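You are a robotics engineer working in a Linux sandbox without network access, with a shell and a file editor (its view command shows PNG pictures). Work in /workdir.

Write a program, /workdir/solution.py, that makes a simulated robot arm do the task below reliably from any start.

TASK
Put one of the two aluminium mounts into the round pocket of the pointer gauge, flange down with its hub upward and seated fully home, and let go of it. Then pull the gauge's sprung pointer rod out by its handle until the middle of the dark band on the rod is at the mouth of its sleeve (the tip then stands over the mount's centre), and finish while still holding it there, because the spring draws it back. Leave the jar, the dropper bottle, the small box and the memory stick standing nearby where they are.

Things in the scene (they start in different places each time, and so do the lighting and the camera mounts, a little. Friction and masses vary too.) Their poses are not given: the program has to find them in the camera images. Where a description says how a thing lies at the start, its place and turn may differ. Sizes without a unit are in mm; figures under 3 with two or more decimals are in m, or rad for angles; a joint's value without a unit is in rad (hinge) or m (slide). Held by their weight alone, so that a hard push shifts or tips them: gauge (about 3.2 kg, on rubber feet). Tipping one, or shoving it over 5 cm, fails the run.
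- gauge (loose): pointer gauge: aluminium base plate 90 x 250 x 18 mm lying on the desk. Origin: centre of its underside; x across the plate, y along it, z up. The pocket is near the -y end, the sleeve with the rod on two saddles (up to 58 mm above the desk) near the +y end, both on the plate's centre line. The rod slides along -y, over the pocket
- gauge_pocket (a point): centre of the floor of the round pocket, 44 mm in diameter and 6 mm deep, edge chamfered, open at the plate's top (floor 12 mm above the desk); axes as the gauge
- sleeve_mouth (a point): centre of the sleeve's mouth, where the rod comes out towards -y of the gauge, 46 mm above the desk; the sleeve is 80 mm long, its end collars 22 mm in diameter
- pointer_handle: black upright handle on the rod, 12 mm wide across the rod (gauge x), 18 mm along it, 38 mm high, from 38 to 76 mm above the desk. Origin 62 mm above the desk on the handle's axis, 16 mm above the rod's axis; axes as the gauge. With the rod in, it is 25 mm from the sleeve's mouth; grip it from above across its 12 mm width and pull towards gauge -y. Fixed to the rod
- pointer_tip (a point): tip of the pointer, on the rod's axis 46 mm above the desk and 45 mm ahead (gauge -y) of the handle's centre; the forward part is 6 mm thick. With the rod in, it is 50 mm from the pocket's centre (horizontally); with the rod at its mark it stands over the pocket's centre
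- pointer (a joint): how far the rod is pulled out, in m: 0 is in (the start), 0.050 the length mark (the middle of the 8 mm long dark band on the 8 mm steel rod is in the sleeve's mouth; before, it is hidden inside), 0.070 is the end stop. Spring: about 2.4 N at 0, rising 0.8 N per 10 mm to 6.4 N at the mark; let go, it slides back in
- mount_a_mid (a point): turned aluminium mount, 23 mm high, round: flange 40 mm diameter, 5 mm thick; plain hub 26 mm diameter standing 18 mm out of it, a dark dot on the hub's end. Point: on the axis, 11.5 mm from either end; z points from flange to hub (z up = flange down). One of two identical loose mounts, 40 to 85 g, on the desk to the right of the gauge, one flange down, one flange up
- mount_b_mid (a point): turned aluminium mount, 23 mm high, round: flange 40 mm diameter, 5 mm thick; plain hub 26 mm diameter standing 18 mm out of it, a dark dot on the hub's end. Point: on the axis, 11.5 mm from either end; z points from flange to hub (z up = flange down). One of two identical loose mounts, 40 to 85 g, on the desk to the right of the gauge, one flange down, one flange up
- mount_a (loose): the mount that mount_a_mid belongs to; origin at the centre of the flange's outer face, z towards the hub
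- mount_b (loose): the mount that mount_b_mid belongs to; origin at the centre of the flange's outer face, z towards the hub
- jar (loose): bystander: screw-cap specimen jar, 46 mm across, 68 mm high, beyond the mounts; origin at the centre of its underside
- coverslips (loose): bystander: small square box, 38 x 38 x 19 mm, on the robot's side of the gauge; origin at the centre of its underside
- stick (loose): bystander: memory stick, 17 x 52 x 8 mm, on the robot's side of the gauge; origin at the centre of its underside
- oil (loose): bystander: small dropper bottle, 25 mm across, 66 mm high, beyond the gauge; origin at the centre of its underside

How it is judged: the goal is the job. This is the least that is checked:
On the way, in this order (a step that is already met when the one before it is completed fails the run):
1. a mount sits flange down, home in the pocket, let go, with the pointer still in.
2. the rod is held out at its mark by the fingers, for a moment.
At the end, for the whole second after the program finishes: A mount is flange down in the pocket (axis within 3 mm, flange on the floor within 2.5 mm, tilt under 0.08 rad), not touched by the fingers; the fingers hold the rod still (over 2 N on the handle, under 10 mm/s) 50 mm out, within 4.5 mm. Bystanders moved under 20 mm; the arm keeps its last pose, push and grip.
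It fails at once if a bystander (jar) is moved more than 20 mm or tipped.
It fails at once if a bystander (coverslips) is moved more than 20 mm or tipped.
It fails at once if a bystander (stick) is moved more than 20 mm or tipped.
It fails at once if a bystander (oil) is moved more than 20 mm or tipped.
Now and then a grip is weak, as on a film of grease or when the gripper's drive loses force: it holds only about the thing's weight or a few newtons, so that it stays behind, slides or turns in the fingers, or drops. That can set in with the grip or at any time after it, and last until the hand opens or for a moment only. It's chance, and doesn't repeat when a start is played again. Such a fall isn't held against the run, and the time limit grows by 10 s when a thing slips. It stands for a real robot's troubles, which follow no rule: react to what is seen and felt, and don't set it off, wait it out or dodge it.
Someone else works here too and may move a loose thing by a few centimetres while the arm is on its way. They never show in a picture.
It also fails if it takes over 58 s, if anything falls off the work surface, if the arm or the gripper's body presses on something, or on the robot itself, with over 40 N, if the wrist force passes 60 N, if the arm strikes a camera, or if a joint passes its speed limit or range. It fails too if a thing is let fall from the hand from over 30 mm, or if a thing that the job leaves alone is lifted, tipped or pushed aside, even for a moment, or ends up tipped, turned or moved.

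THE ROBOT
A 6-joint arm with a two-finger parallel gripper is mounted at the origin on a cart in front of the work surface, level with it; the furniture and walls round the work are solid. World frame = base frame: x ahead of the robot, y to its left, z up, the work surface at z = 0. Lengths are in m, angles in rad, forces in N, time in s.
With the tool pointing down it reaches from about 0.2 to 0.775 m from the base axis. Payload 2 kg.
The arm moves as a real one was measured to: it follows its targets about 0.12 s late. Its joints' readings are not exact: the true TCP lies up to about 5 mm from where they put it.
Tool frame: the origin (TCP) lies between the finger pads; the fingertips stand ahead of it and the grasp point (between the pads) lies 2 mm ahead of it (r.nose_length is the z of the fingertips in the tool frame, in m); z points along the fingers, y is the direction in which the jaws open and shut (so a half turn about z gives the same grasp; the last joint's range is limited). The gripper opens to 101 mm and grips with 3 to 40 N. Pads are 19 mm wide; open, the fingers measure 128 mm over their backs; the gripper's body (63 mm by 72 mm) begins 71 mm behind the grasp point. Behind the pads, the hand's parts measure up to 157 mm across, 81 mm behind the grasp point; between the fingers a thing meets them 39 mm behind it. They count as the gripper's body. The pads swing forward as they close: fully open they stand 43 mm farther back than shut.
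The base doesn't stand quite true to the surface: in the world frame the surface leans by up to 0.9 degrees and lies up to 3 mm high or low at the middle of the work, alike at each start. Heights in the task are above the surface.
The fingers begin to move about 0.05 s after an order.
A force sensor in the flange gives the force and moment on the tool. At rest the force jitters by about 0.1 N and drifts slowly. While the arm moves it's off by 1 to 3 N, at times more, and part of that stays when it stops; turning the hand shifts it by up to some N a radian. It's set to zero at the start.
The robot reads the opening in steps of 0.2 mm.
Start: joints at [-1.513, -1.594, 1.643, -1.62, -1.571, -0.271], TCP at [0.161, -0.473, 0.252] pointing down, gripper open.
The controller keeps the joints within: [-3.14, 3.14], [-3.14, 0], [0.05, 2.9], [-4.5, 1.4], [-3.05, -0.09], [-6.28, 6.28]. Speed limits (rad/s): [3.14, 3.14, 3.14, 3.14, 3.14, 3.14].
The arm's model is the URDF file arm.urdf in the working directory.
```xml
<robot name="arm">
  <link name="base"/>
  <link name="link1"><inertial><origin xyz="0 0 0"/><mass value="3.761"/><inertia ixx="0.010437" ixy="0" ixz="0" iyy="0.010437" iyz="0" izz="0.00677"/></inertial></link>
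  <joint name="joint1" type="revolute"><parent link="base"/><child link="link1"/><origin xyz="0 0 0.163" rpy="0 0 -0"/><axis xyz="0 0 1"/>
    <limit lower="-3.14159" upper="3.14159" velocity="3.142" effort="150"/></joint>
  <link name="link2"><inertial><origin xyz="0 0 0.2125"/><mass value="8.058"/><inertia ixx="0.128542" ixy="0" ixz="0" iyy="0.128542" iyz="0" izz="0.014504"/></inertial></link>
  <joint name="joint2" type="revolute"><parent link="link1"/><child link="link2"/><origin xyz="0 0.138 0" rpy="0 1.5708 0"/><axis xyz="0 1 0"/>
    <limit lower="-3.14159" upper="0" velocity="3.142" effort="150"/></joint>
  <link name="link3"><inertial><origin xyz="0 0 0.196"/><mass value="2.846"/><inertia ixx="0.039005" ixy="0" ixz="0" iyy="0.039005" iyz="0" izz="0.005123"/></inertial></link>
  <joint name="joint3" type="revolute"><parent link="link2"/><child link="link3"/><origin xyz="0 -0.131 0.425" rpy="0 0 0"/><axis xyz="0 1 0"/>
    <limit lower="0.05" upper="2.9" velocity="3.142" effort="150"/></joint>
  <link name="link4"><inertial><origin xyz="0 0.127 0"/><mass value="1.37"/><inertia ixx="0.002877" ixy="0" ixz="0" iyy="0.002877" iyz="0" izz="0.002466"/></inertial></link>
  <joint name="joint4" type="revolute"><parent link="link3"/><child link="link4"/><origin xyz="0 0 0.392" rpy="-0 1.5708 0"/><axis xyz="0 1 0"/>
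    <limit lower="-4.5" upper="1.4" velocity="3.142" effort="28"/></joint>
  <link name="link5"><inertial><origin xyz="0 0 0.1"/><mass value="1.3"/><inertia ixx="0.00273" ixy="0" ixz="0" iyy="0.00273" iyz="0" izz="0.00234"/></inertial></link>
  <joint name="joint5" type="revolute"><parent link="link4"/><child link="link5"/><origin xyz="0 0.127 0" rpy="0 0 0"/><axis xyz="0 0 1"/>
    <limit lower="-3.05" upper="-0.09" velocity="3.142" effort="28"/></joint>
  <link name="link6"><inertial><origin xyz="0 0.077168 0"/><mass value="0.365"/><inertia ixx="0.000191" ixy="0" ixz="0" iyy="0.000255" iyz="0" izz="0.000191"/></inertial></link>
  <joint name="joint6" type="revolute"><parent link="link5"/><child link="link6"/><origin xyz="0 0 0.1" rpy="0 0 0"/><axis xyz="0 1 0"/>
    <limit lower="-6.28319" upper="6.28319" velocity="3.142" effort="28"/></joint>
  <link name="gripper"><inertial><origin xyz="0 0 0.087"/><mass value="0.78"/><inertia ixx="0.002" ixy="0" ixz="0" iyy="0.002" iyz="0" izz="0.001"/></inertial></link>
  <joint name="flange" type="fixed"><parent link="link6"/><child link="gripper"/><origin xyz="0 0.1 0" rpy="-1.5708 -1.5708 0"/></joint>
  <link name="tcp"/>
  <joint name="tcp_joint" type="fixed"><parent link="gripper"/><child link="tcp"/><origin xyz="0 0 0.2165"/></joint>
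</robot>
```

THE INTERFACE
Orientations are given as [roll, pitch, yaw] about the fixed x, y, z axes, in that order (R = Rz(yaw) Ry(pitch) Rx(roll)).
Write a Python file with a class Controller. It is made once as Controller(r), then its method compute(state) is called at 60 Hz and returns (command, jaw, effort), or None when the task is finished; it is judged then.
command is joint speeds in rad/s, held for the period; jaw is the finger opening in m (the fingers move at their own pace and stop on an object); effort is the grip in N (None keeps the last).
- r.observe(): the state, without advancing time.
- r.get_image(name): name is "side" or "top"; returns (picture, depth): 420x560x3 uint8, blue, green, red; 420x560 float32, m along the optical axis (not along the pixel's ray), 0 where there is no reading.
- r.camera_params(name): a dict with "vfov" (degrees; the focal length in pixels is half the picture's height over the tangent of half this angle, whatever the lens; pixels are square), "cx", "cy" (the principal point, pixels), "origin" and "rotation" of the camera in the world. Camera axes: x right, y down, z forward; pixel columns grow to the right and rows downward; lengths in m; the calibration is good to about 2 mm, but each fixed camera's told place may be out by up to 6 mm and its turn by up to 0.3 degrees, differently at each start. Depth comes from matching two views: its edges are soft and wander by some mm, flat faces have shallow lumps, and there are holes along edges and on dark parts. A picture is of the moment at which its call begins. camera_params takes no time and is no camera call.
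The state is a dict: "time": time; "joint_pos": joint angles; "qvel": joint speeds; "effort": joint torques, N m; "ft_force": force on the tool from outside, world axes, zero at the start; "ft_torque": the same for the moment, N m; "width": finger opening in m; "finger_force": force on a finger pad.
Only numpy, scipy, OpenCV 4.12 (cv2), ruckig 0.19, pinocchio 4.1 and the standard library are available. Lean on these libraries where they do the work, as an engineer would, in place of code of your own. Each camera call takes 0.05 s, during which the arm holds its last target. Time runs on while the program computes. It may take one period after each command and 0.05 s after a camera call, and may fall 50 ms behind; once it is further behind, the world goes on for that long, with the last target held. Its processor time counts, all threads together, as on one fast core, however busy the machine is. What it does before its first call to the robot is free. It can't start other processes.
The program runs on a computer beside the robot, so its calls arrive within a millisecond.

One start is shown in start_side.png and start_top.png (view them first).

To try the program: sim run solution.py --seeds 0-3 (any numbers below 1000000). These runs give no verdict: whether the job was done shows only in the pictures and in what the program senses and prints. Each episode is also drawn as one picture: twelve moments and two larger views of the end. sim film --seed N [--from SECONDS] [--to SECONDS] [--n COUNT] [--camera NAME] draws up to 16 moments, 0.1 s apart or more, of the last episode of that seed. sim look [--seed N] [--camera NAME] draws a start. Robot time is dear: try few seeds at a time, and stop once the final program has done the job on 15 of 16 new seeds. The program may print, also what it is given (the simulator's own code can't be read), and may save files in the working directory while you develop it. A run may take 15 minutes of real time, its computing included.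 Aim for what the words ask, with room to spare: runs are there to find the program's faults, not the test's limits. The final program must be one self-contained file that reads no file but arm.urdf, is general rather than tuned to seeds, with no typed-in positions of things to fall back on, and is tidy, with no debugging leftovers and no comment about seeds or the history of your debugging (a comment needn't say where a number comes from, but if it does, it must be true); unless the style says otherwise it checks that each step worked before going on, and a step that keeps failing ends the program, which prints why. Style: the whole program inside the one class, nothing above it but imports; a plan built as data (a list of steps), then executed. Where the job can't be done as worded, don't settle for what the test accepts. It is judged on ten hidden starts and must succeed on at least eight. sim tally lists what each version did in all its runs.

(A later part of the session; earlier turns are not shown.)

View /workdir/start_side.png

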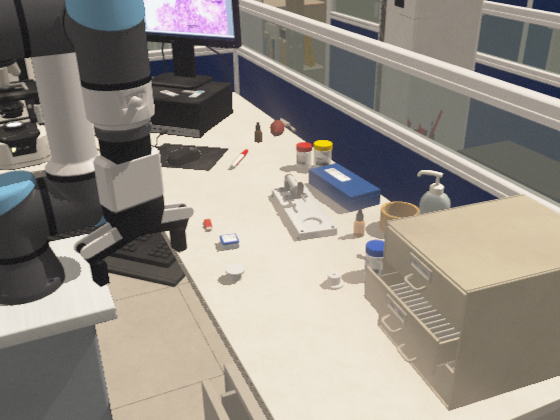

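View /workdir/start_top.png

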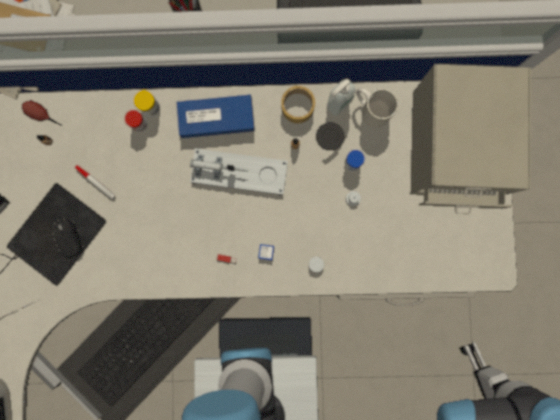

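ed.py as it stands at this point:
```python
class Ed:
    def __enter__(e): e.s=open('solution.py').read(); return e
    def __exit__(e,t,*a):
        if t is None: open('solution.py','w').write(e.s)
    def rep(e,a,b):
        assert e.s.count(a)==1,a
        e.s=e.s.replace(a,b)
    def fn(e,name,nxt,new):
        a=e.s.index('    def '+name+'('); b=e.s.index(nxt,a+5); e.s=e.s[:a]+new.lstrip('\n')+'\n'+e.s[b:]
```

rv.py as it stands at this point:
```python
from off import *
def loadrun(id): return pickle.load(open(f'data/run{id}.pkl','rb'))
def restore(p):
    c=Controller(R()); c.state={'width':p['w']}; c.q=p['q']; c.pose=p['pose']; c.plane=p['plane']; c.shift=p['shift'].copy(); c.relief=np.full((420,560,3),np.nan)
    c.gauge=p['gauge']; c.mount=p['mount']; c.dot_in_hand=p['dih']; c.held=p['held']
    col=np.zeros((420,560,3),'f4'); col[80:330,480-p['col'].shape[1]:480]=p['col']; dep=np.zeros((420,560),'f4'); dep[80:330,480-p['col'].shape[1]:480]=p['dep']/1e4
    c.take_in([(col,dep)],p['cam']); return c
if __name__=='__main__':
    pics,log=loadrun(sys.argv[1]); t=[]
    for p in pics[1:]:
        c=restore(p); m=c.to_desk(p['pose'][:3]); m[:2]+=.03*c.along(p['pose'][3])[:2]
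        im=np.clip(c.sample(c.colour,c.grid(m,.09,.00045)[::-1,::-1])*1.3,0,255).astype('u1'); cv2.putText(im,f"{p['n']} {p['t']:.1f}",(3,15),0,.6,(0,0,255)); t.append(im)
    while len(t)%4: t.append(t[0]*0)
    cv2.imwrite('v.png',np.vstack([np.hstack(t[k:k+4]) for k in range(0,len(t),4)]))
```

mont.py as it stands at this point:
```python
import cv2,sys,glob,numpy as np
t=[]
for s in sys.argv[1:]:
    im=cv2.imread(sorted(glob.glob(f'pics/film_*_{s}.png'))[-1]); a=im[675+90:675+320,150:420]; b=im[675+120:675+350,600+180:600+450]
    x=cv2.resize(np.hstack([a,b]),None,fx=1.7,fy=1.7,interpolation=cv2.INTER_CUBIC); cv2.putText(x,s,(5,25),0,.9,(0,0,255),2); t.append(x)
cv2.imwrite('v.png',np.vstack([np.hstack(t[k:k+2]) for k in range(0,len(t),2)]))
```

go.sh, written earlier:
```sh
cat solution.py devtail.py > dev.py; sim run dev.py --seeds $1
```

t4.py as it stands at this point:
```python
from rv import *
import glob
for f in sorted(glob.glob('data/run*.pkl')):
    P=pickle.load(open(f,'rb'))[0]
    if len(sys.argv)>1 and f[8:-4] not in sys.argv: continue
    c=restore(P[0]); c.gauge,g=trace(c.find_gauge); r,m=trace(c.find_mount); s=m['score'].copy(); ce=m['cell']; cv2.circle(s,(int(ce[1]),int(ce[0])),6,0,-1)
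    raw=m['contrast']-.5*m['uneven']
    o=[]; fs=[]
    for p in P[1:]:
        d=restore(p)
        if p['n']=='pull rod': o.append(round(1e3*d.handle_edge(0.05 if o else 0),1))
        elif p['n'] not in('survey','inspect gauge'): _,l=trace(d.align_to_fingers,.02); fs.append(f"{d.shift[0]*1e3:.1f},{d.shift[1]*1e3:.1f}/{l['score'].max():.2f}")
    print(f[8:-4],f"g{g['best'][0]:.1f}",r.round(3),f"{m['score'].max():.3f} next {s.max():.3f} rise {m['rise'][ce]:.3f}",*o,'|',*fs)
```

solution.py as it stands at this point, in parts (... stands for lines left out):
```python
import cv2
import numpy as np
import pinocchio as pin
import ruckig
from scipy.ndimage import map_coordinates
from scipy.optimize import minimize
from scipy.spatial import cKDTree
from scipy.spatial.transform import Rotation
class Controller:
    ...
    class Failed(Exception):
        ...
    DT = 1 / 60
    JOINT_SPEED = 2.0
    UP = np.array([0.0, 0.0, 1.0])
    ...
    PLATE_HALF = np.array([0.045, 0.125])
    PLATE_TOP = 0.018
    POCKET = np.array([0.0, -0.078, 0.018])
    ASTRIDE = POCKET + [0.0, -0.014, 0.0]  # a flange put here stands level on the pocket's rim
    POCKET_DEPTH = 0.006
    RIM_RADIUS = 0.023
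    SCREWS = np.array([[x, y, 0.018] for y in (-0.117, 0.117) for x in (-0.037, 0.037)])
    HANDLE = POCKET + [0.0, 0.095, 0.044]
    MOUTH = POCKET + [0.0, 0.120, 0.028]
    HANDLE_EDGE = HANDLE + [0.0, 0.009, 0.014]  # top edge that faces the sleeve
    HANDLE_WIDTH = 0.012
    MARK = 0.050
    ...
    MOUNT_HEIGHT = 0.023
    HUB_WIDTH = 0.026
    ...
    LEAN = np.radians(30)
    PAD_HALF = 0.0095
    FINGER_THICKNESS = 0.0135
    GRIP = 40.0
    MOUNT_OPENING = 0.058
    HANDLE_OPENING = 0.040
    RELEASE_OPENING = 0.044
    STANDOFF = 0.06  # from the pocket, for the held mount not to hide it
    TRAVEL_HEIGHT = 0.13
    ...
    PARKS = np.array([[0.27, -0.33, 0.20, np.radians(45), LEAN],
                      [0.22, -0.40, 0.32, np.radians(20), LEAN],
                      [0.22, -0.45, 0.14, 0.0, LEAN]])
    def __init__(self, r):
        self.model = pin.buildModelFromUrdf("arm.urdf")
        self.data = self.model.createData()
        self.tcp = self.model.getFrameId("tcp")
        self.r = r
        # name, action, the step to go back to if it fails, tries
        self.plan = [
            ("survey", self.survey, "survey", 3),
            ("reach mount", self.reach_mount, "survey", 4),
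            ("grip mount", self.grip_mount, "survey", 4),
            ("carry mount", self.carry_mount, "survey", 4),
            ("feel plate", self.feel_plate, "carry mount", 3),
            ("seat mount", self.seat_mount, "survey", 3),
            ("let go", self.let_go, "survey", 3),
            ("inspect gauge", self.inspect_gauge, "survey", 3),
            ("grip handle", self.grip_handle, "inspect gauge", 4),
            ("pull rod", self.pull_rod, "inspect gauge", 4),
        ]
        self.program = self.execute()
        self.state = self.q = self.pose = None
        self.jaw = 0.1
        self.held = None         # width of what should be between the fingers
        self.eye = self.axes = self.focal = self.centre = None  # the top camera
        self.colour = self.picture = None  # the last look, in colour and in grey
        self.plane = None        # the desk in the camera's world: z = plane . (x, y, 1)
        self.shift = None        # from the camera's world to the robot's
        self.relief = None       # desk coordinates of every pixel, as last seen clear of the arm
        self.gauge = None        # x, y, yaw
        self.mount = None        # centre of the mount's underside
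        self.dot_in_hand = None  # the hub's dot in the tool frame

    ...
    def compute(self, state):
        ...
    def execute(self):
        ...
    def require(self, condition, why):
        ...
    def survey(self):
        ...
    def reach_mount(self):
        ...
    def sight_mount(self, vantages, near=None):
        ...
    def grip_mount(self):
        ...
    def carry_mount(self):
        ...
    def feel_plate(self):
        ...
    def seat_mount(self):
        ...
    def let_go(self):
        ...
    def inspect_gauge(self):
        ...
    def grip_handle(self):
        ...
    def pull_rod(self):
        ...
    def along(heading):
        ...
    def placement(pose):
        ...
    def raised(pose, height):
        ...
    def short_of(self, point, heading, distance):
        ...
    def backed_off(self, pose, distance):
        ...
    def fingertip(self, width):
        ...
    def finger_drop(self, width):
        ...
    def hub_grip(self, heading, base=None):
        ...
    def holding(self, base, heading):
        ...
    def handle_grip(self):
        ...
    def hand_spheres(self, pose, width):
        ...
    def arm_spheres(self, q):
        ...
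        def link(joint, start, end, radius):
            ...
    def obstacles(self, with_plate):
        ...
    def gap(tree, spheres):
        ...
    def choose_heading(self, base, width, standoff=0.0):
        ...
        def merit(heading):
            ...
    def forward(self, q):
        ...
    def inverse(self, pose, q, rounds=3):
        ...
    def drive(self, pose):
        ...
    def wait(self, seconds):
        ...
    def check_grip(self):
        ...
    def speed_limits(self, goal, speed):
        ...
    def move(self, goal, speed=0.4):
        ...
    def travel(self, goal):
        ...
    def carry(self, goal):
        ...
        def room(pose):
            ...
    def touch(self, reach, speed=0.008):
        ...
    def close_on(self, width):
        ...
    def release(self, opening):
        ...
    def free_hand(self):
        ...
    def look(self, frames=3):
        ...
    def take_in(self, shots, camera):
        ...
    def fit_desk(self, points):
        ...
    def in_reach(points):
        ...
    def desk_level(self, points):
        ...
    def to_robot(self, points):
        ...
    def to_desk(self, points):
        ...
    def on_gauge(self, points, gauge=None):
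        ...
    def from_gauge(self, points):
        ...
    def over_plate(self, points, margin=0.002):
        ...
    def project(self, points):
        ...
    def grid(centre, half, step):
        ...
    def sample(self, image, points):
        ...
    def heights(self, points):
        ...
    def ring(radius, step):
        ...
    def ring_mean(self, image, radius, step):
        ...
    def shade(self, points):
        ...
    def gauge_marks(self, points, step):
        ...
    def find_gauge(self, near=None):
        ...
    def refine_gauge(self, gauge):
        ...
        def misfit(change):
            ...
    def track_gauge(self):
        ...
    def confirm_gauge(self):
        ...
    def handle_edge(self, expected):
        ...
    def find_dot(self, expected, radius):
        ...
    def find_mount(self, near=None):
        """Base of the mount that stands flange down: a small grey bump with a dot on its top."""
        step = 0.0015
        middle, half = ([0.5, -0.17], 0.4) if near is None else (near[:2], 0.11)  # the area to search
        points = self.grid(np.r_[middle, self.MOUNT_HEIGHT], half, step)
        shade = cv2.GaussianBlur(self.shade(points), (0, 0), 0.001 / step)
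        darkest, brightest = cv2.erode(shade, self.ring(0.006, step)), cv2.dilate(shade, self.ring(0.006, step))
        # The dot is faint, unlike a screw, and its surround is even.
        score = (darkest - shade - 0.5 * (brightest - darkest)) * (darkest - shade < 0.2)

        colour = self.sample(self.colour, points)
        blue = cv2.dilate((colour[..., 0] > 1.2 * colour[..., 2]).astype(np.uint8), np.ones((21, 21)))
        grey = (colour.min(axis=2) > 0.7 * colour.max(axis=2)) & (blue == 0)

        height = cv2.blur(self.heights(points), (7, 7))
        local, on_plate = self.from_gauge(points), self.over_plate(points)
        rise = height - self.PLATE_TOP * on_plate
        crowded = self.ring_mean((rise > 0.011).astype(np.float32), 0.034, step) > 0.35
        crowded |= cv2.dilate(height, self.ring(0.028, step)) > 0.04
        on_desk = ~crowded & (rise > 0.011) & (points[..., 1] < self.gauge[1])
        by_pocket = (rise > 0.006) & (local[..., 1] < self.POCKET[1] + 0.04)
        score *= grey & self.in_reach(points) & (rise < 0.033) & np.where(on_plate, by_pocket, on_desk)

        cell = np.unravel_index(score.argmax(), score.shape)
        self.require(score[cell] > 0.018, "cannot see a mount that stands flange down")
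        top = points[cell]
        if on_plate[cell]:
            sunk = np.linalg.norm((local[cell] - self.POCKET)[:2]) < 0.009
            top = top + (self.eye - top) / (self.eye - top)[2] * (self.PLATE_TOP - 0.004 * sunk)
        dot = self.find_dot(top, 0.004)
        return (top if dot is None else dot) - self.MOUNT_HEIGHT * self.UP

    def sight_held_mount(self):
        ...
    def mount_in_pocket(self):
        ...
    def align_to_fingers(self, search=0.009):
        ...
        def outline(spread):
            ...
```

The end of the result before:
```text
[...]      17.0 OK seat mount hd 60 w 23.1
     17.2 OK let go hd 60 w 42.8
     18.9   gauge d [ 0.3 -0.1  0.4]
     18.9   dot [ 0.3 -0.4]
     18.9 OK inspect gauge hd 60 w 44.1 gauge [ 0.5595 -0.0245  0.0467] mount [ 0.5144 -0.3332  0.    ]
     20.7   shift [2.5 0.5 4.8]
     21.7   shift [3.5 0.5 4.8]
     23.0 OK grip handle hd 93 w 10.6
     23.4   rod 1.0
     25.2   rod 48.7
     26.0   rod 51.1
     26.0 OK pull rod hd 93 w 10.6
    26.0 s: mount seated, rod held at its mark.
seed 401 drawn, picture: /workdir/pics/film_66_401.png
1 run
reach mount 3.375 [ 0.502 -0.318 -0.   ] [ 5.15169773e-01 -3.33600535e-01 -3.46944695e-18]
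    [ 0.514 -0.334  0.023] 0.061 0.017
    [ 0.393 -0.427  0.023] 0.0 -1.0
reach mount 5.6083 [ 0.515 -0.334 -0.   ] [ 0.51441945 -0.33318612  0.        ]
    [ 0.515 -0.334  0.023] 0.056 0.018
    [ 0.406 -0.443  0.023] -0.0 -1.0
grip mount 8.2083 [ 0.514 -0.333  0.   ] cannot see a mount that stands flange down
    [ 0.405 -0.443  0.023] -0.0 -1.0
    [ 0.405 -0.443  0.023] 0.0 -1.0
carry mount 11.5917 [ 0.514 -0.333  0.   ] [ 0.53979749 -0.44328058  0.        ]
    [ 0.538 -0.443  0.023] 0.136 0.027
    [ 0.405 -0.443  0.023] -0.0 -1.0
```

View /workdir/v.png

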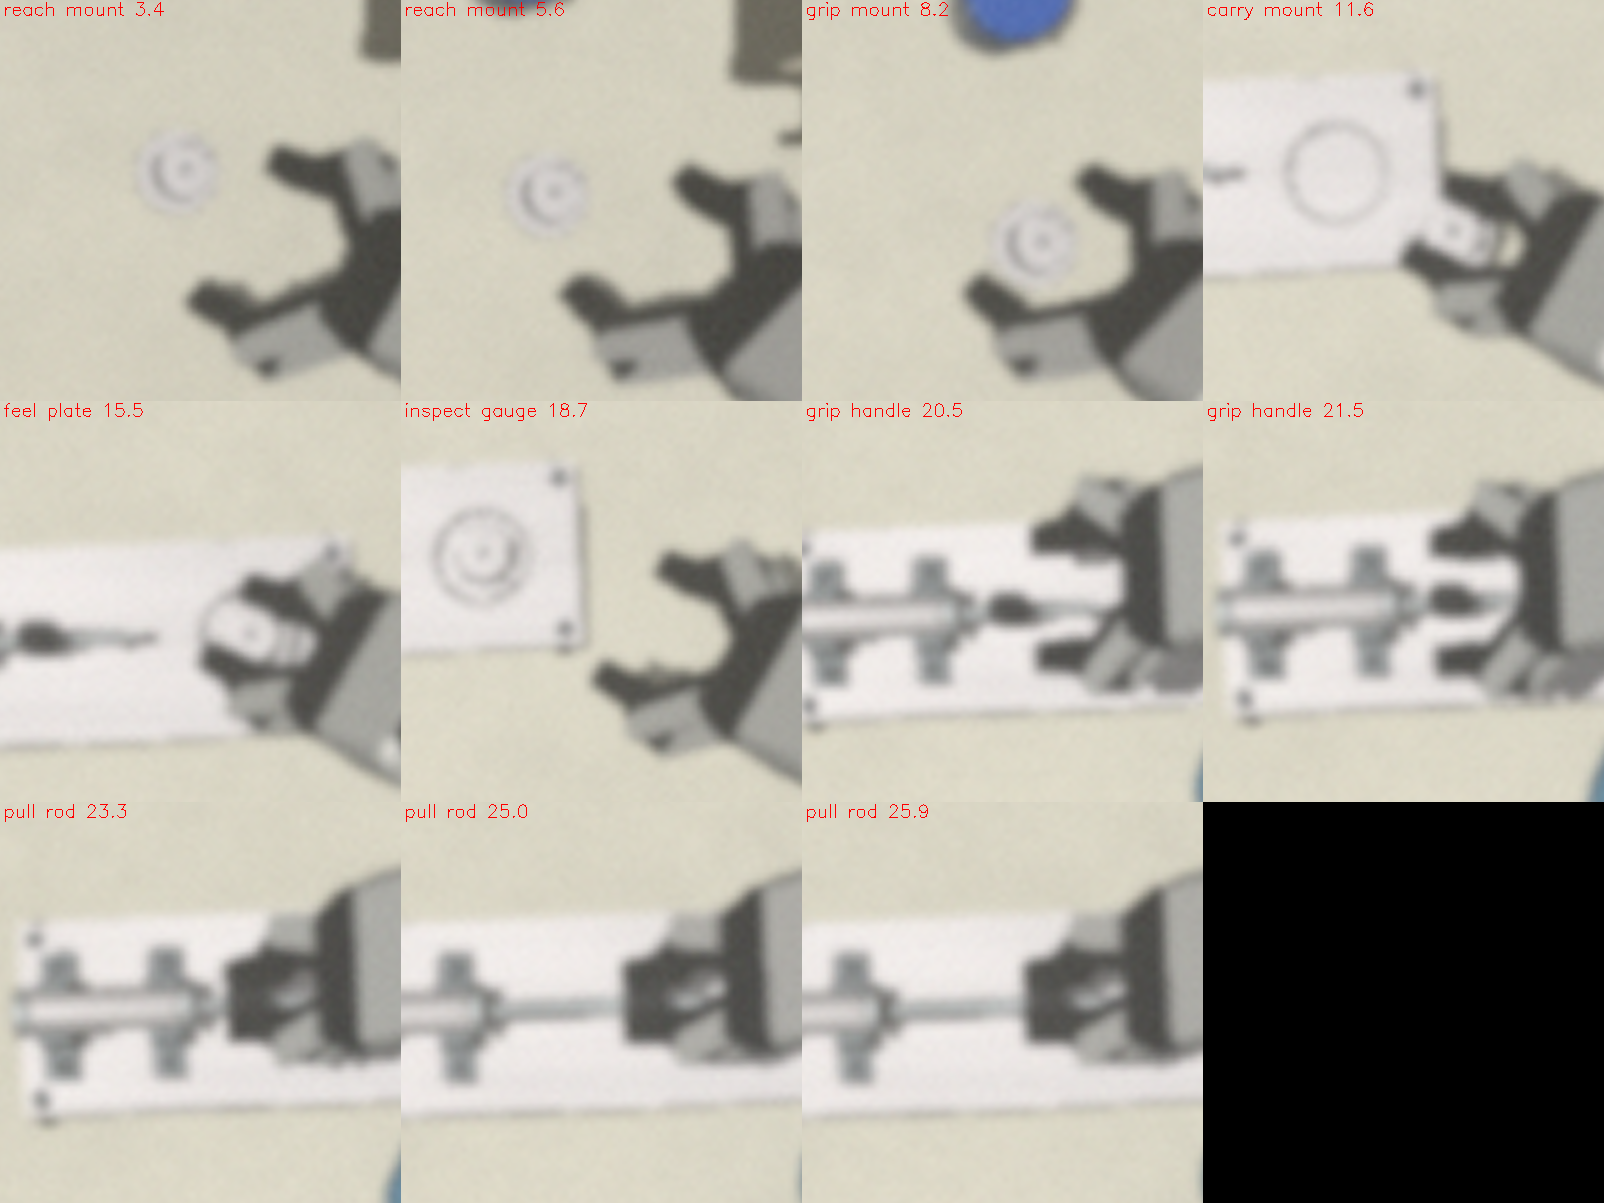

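```bash
cd /workdir; python3 - <<'E'
from ed import Ed
with Ed() as e:
    e.rep("([0.5, -0.17], 0.4) if near is None else (near[:2], 0.11)","([0.5, -0.17], 0.4) if near is None else (near[:2], 0.12)")
    e.rep('''        on_desk = ~crowded''','''        crowded |= np.abs(points[..., :2] - middle).max(axis=2) > half - 0.045  # surroundings not in view
        on_desk = ~crowded''')
E
cat > t6.py <<'E'
from rv import *
import glob
for f in sorted(glob.glob('data/run*.pkl')):
    P=pickle.load(open(f,'rb'))[0]; o=[]
    g=restore(P[0]).find_gauge()
    for p in P:
        if p['n'] not in('survey','reach mount','carry mount'): continue
        c=restore(p); c.gauge=g
        r,m=trace(c.find_mount); s=m['score'].copy(); ce=m['cell']; top=s.max()
        raw=(m['darkest']-m['shade']-.5*(m['brightest']-m['darkest']))*(m['darkest']-m['shade']<.2)*m['grey']*(m['rise']>.009)*(m['rise']<.036)*c.in_reach(m['points'])*~m['on_plate']*(m['points'][...,1]<g[1])*(m['points'][...,1]>-.525)
        if p['n']=='carry mount': o.append(f"[none:{top:.3f}]")
        else:
            cv2.circle(s,(int(ce[1]),int(ce[0])),6,0,-1); raw=raw.astype('f4'); cv2.circle(raw,(int(ce[1]),int(ce[0])),6,0,-1); o.append(f"{top:.3f}/{s.max():.3f}")
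        k=raw>.018
        if k.any():
            tall=cv2.dilate(m['height'],c.ring(.028,.0015))[k]; fr=c.ring_mean((m['rise']>.011).astype('f4'),.034,.0015)[k]; i=np.argmin(np.maximum(tall/.04,fr/.35)); o.append(f"<{m['points'][k][i][:2].round(2)} tall {tall[i]:.3f} fr {fr[i]:.2f}>")
    print(f[8:-4],*o)
E
python3 t6.py
```

```text
39961 0.081/-0.000 0.093/-0.000 -0.000/-0.000 0.091/-0.000 [none:-0.000]
40685 0.056/-0.000 0.053/-0.000 0.059/-0.000 [none:-0.000]
40809 0.065/-0.000 0.070/-0.000 0.064/-0.000 0.085/-0.000 0.087/-0.000 [none:-0.000]
40885 0.065/-0.000 0.073/-0.000 [none:0.001] 0.069/-0.000 0.068/-0.000 [none:-0.000]
40926 0.075/-0.000 0.081/-0.000 [none:-0.000]
41003 0.044/-0.000 -0.000/-0.000 [none:-0.000]
41386 0.052/0.000 0.052/0.000 0.067/0.000 0.064/0.000 [none:0.000]
41704 0.063/0.005 0.074/0.000 [none:0.000]
41893 0.057/-0.000 0.051/-0.000 0.056/-0.000 [none:-0.000]
42005 0.036/-0.000 0.044/-0.000 -0.000/-0.000 -0.000/-0.000 0.050/-0.000 [none:-0.000]
42189 0.048/-0.000 0.052/-0.000 [none:-0.000]
43143 0.000/0.000 0.000/0.000 0.003/0.000
43251 0.053/0.007 0.059/0.000 [none:0.000]
43276 0.053/-0.000 0.043/-0.000 [none:-0.000]
43291 0.059/0.000 0.000/0.000 0.065/0.000 0.066/0.000 [none:0.000] 0.063/0.002 0.060/0.002 [none:0.002]
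43381 0.066/0.000 0.068/0.000 [none:0.000]
43416 0.056/0.000 0.093/0.000 0.105/0.000 [none:0.000]
43442 0.096/0.000 0.097/-0.000 [none:-0.000]
43468 0.066/-0.000 0.061/-0.000 [none:-0.000]
43690 0.059/0.000 <[ 0.52 -0.14] tall 0.020 fr -0.00> 0.055/0.000 <[ 0.52 -0.14] tall 0.020 fr 0.00> 0.055/0.000 <[ 0.52 -0.14] tall 0.021 fr 0.01> [none:0.000]
```

```bash
cd /workdir; python3 - <<'E'
from ed import Ed
with Ed() as e:
    e.rep('''        on_desk = ~crowded & (rise''','''        on_desk = ~crowded & ~self.over_plate(points, 0.015) & (rise''')
E
awk 'length>120{print FNR": "$0}' solution.py; md5sum solution.py; sim run solution.py --seeds 500-507 | grep -v -e drawn -e printed; python3 mont.py $(seq 500 507)
```

View /workdir/v.png

```text
5f453e9331549bedceb65b5b4e087c24  solution.py
seed 500: ran (27.78 s, 0.3 s of it while the program computed)
  peaks (forces smoothed over 0.04 s; joint_speed as a share of its limit): {'wrist_N': 6.85, 'joint_speed': 0.48}; upsets: ['mount_a was moved 22 mm at 1.7 s']
    26.5 s: mount seated, rod held at its mark.
seed 501: ran (27.91 s, 0.36 s of it while the program computed)
  peaks (forces smoothed over 0.04 s; joint_speed as a share of its limit): {'wrist_N': 8.17, 'joint_speed': 0.48}
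    26.6 s: mount seated, rod held at its mark.
seed 502: ran (25.86 s, 0.31 s of it while the program computed)
  peaks (forces smoothed over 0.04 s; joint_speed as a share of its limit): {'wrist_N': 8.0, 'joint_speed': 0.38}; upsets: ['mount_a was moved 20 mm at 1.7 s']
    24.6 s: mount seated, rod held at its mark.
seed 503: ran (24.85 s, 0.25 s of it while the program computed)
  peaks (forces smoothed over 0.04 s; joint_speed as a share of its limit): {'wrist_N': 7.59, 'joint_speed': 0.43}
    23.6 s: mount seated, rod held at its mark.
seed 504: ran (24.54 s, 0.36 s of it while the program computed)
  peaks (forces smoothed over 0.04 s; joint_speed as a share of its limit): {'wrist_N': 9.65, 'joint_speed': 0.56}
    23.2 s: mount seated, rod held at its mark.
seed 505: ran (35.41 s, 0.64 s of it while the program computed)
  peaks (forces smoothed over 0.04 s; joint_speed as a share of its limit): {'wrist_N': 8.59, 'joint_speed': 0.38}
    8.1 s: 'carry mount' failed: grip lost, the jaws are at 20 mm
    34.1 s: mount seated, rod held at its mark.
seed 506: ran (27.95 s, 0.32 s of it while the program computed)
  peaks (forces smoothed over 0.04 s; joint_speed as a share of its limit): {'wrist_N': 8.4, 'joint_speed': 0.57}; upsets: ['mount_a was moved 34 mm at 1.9 s']
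    26.6 s: mount seated, rod held at its mark.
seed 507: ran (25.92 s, 0.32 s of it while the program computed)
  peaks (forces smoothed over 0.04 s; joint_speed as a share of its limit): {'wrist_N': 7.22, 'joint_speed': 0.48}
    24.6 s: mount seated, rod held at its mark.
8 run
```

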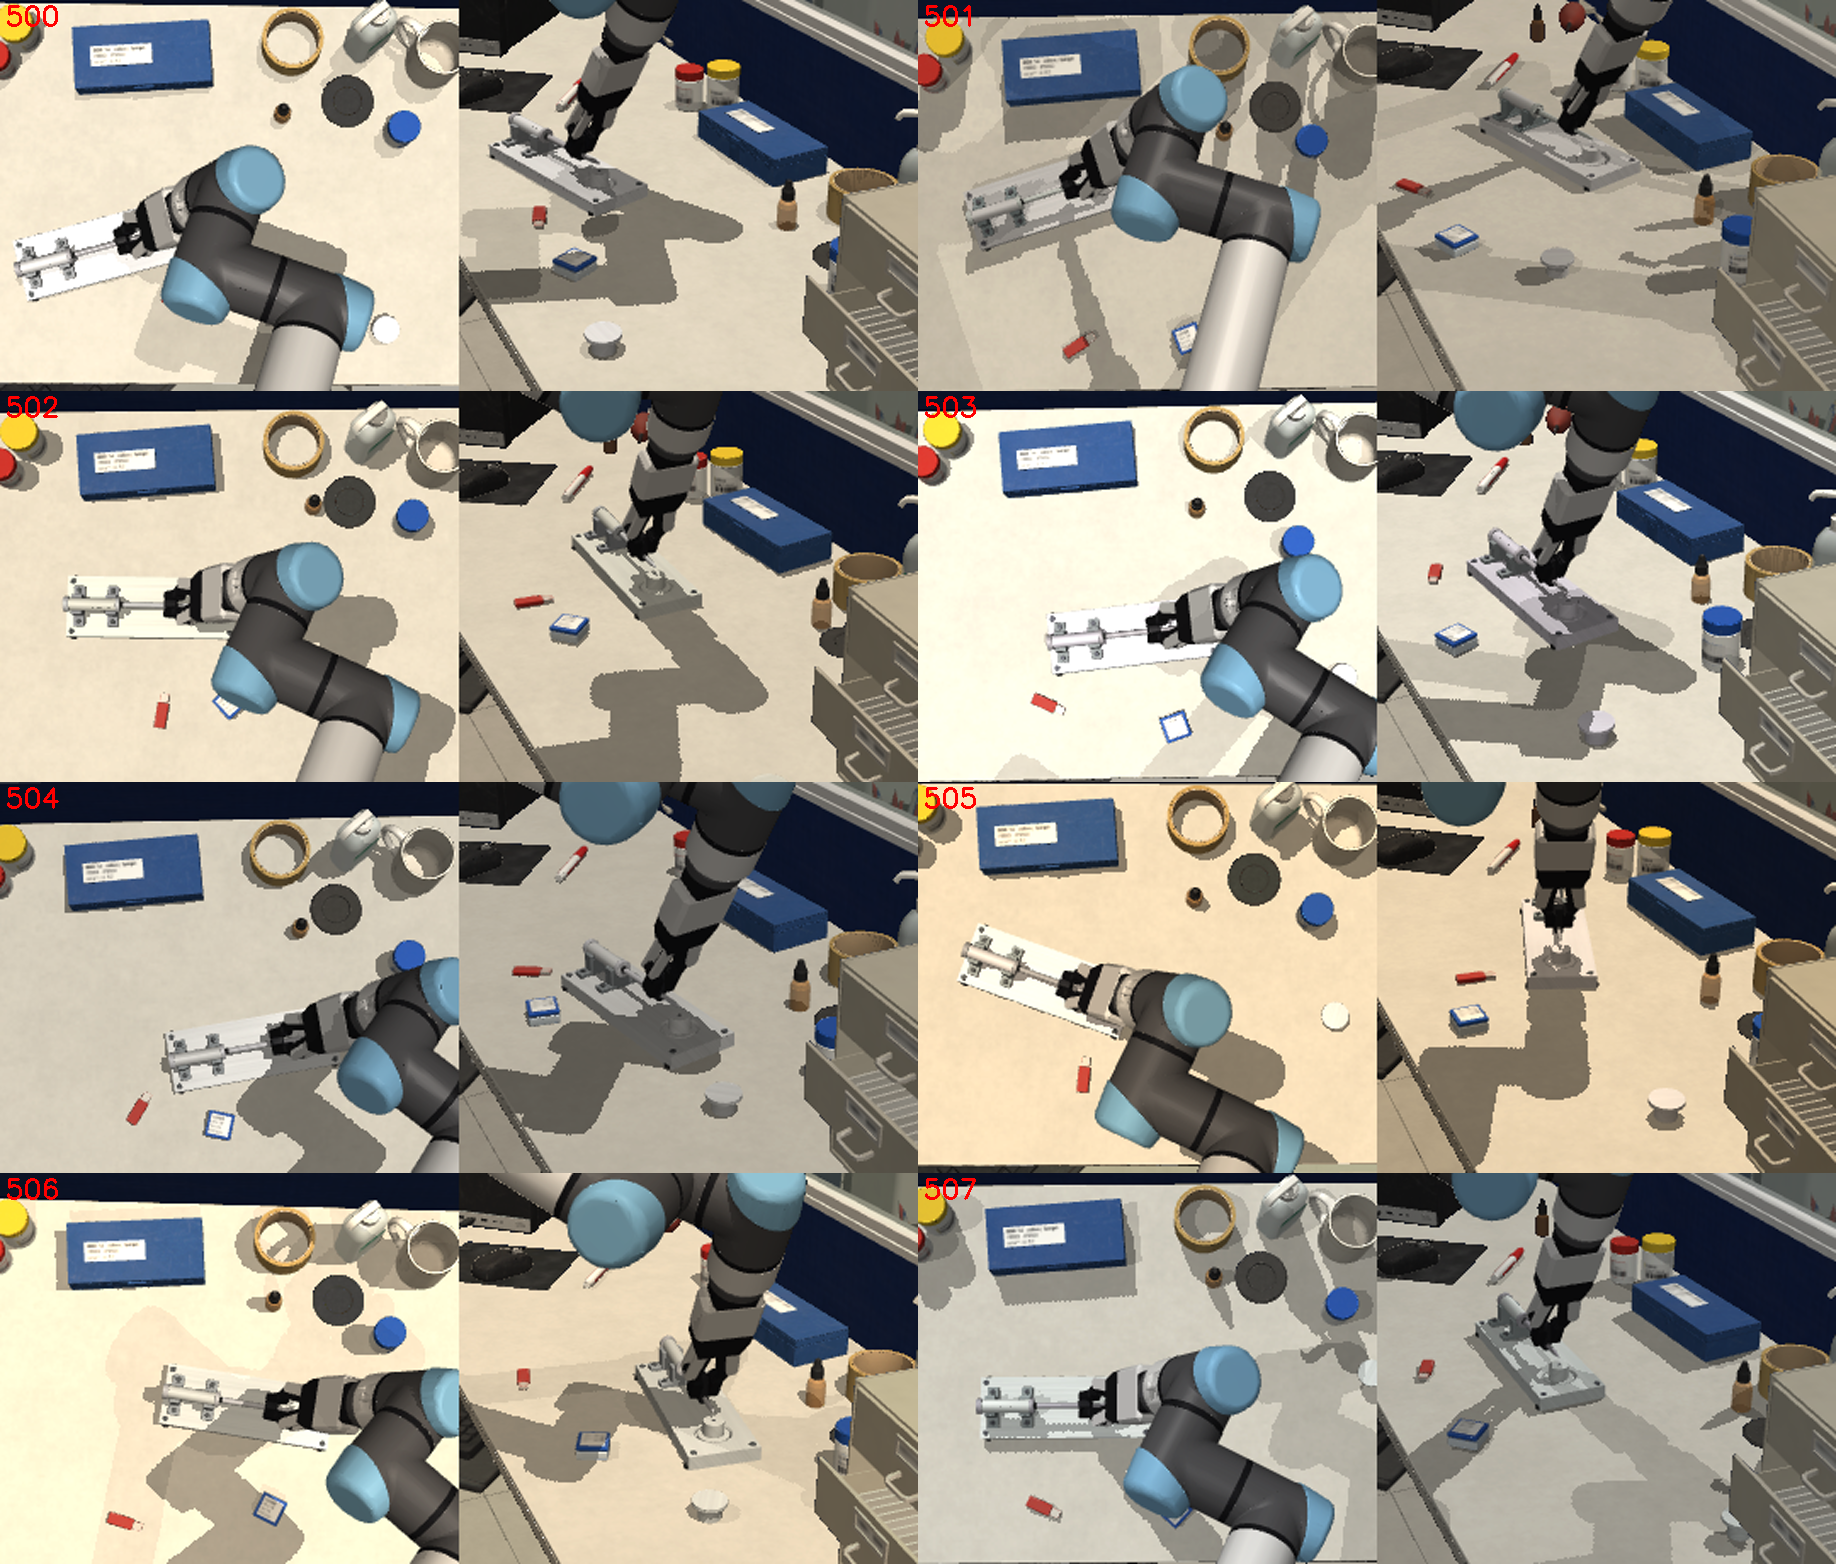

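```bash
cd /workdir; sim run solution.py --seeds 508-515 | grep -v -e drawn -e printed; python3 mont.py $(seq 508 515); md5sum solution.py; sim tally | tail -25
```

View /workdir/v.png

```text
seed 508: ran (27.72 s, 0.33 s of it while the program computed)
  peaks (forces smoothed over 0.04 s; joint_speed as a share of its limit): {'wrist_N': 11.03, 'joint_speed': 0.48}; upsets: ['mount_a was moved 34 mm at 2.1 s']
    26.4 s: mount seated, rod held at its mark.
seed 509: ran (25.68 s, 0.35 s of it while the program computed)
  peaks (forces smoothed over 0.04 s; joint_speed as a share of its limit): {'wrist_N': 8.5, 'joint_speed': 0.36}
    24.4 s: mount seated, rod held at its mark.
seed 510: ran (24.13 s, 0.25 s of it while the program computed)
  peaks (forces smoothed over 0.04 s; joint_speed as a share of its limit): {'wrist_N': 7.82, 'joint_speed': 0.39}
    22.8 s: mount seated, rod held at its mark.
seed 511: ran (25.36 s, 0.34 s of it while the program computed)
  peaks (forces smoothed over 0.04 s; joint_speed as a share of its limit): {'wrist_N': 8.86, 'joint_speed': 0.46}
    24.1 s: mount seated, rod held at its mark.
seed 512: ran (24.94 s, 0.34 s of it while the program computed)
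  peaks (forces smoothed over 0.04 s; joint_speed as a share of its limit): {'wrist_N': 19.83, 'joint_speed': 0.42}
    23.6 s: mount seated, rod held at its mark.
seed 513: ran (26.79 s, 0.38 s of it while the program computed)
  peaks (forces smoothed over 0.04 s; joint_speed as a share of its limit): {'wrist_N': 9.07, 'joint_speed': 0.4}; upsets: ['mount_a was moved 31 mm at 2.0 s']
    25.5 s: mount seated, rod held at its mark.
seed 514: ran (24.73 s, 0.4 s of it while the program computed)
  peaks (forces smoothed over 0.04 s; joint_speed as a share of its limit): {'wrist_N': 6.91, 'joint_speed': 0.43}
    23.4 s: mount seated, rod held at its mark.
seed 515: ran (24.58 s, 0.35 s of it while the program computed)
  peaks (forces smoothed over 0.04 s; joint_speed as a share of its limit): {'wrist_N': 6.88, 'joint_speed': 0.5}
    23.3 s: mount seated, rod held at its mark.
8 run
5f453e9331549bedceb65b5b4e087c24  solution.py
versions 1-7: 21 runs
version 8, inj_rim.py: 1 runs, on seeds 13; peak wrist force 9 N, highest fall 6 mm, largest shift of a thing to be left alone 0 mm
version 9, inj_g.py: 1 runs, on seeds 14; peak wrist force 7 N, highest fall 0 mm, largest shift of a thing to be left alone 0 mm
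version 10, inj_g.py: 1 runs, on seeds 14; peak wrist force 12 N, highest fall 0 mm, largest shift of a thing to be left alone 0 mm
version 11, solution.py: 8 runs, on seeds 100-107; peak wrist force 17 N, highest fall 0 mm, largest shift of a thing to be left alone 0 mm
version 12, solution.py: 8 runs, on seeds 200-207; peak wrist force 24 N, highest fall 0 mm, largest shift of a thing to be left alone 0 mm
version 13, dev.py: 3 runs, on seeds 202,206-207; peak wrist force 24 N, highest fall 0 mm, largest shift of a thing to be left alone 0 mm
version 14, dev.py: 5 runs, on seeds 202,206-207,300,307; peak wrist force 18 N, highest fall 0 mm, largest shift of a thing to be left alone 0 mm
version 15, solution.py: 8 runs, on seeds 300-307; peak wrist force 18 N, highest fall 0 mm, largest shift of a thing to be left alone 0 mm
version 16, solution.py: 1 runs, on seeds 307; peak wrist force 9 N, highest fall 0 mm, largest shift of a thing to be left alone 0 mm
version 17, solution.py: 8 runs, on seeds 400-407; peak wrist force 14 N, highest fall 0 mm, largest shift of a thing to be left alone 0 mm
version 18, dev.py: 1 runs, on seeds 401; peak wrist force 9 N, highest fall 0 mm, largest shift of a thing to be left alone 0 mm
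version 19, solution.py as it stands: 16 runs, on seeds 500-515; peak wrist force 20 N, highest fall 0 mm, largest shift of a thing to be left alone 0 mm
```

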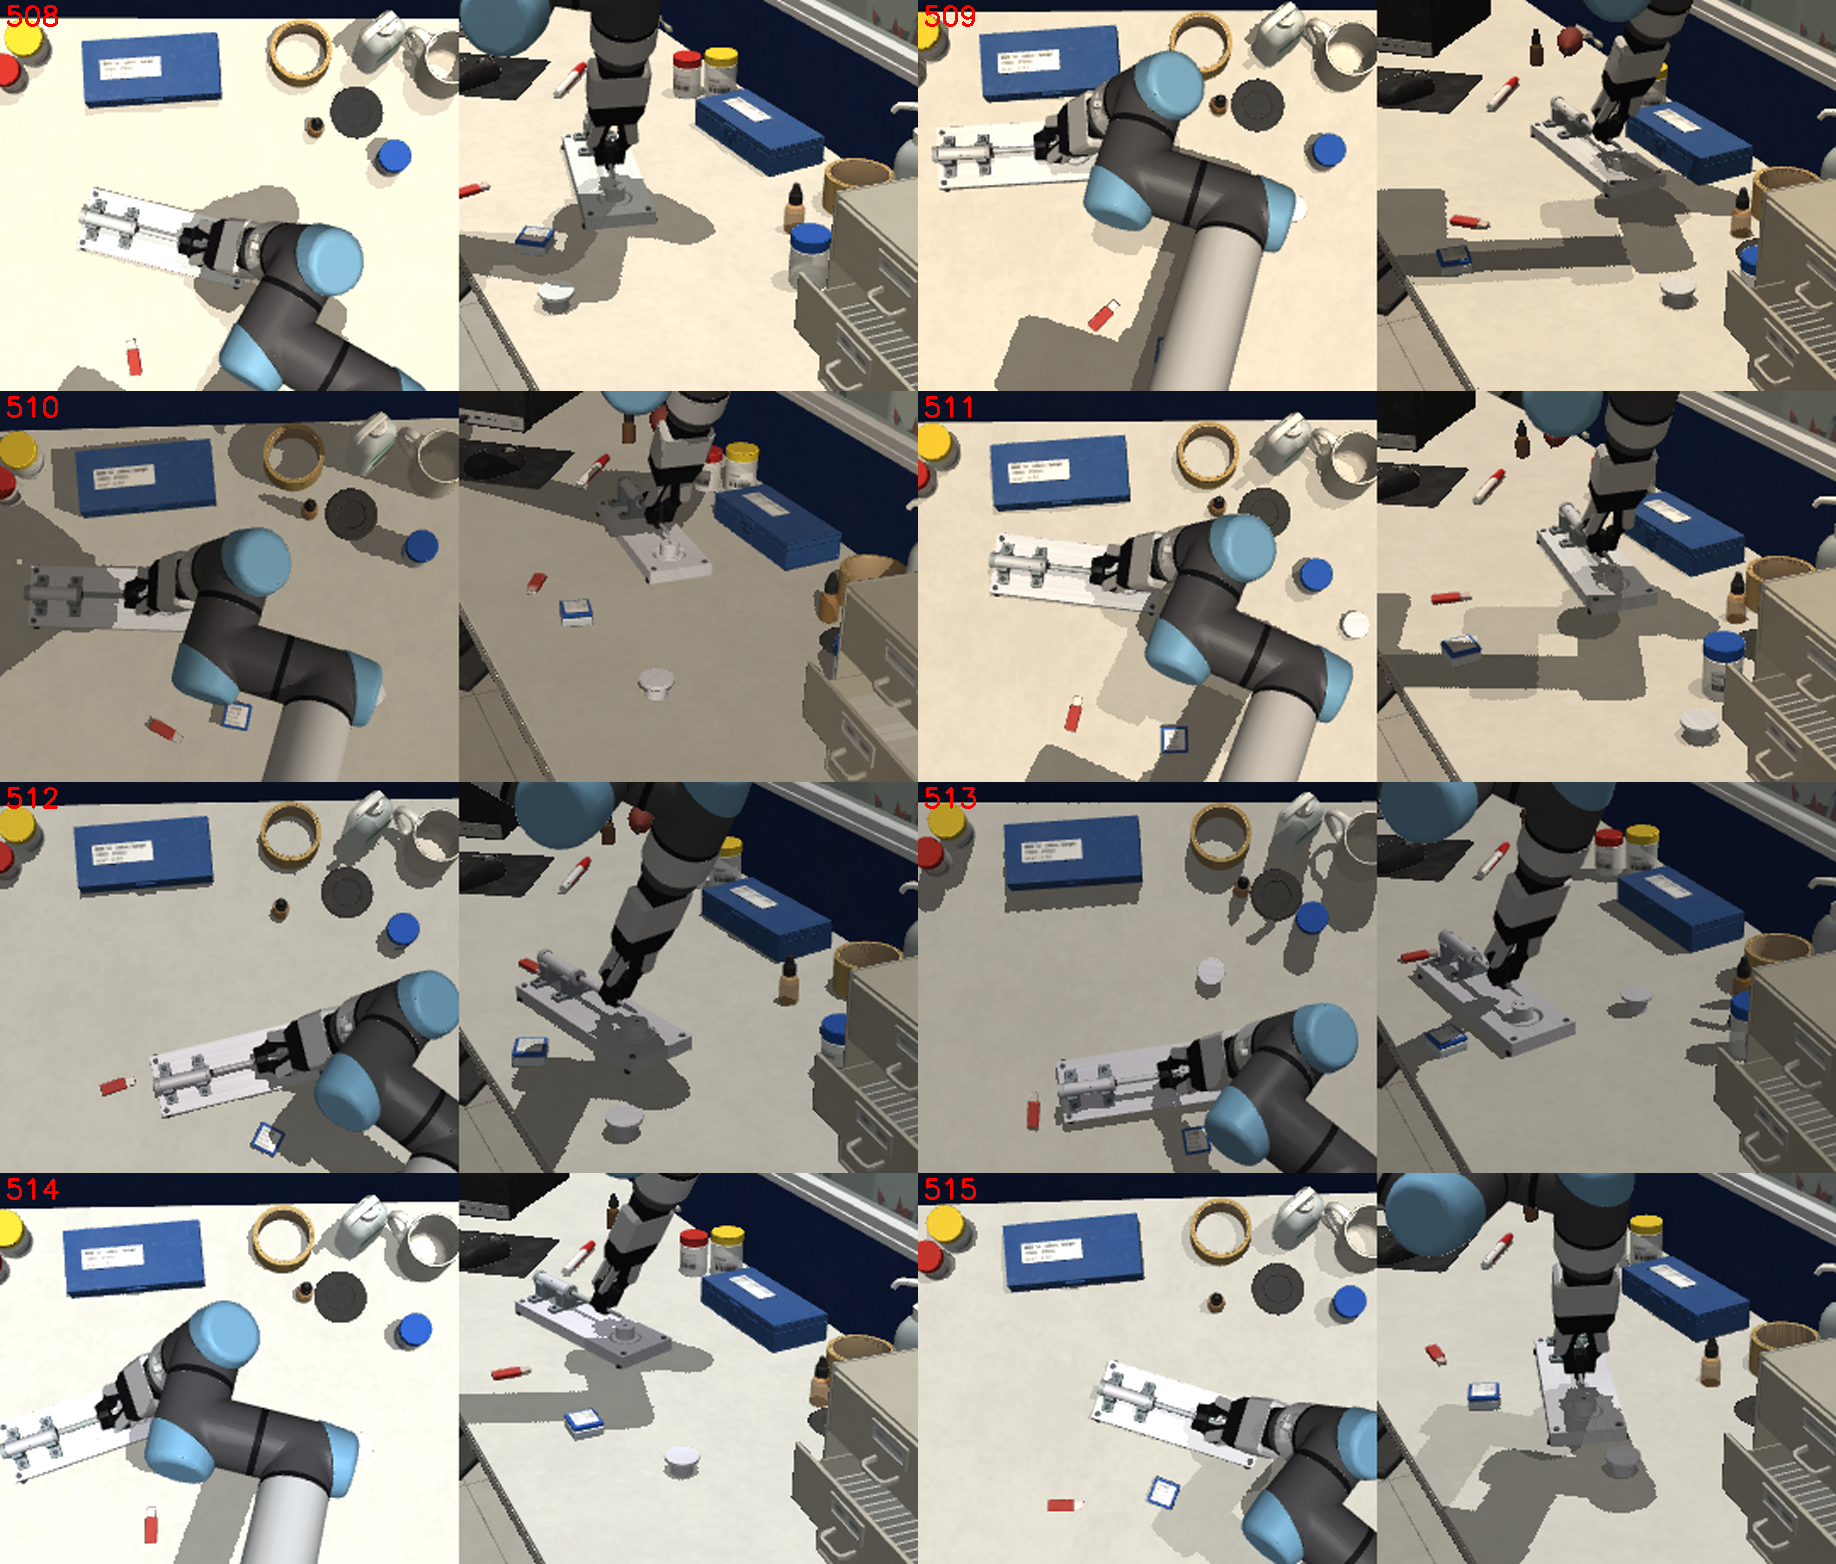

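```bash
cd /workdir; grep -n -i -E "seed|debug|pickle|open\(|print\(" solution.py; grep -n -E "^[^ ]" solution.py; python3 - <<'E'
import re
s=open('solution.py').read()
print([n for n in set(re.findall(r'def (\w+)',s)+re.findall(r'^    ([A-Z_]+) =',s,re.M)) if len(re.findall(r'\b'+n+r'\b',s))<2])
E
rm -rf data __pycache__ capture.py exp1.py rec.py vis*.py off*.py t[2-6].py tune.py band.py rv.py ed.py dev*.py inj*.py go.sh spd.py mont.py o.txt v.png v2.png v_*.png; ls; md5sum solution.py
```

```text
115:                print(f"{self.state['time']:.1f} s: '{name}' failed: {why}")
117:                    print(f"Giving up: '{name}' failed {tries} times.")
120:        print(f"{self.state['time']:.1f} s: mount seated, rod held at its mark.")
1:import cv2
2:import numpy as np
3:import pinocchio as pin
4:import ruckig
5:from scipy.ndimage import map_coordinates
6:from scipy.optimize import minimize
7:from scipy.spatial import cKDTree
8:from scipy.spatial.transform import Rotation
11:class Controller:
['__init__', 'compute']
arm.urdf
pics
solution.py
start_side.png
start_top.png
5f453e9331549bedceb65b5b4e087c24  solution.py
```

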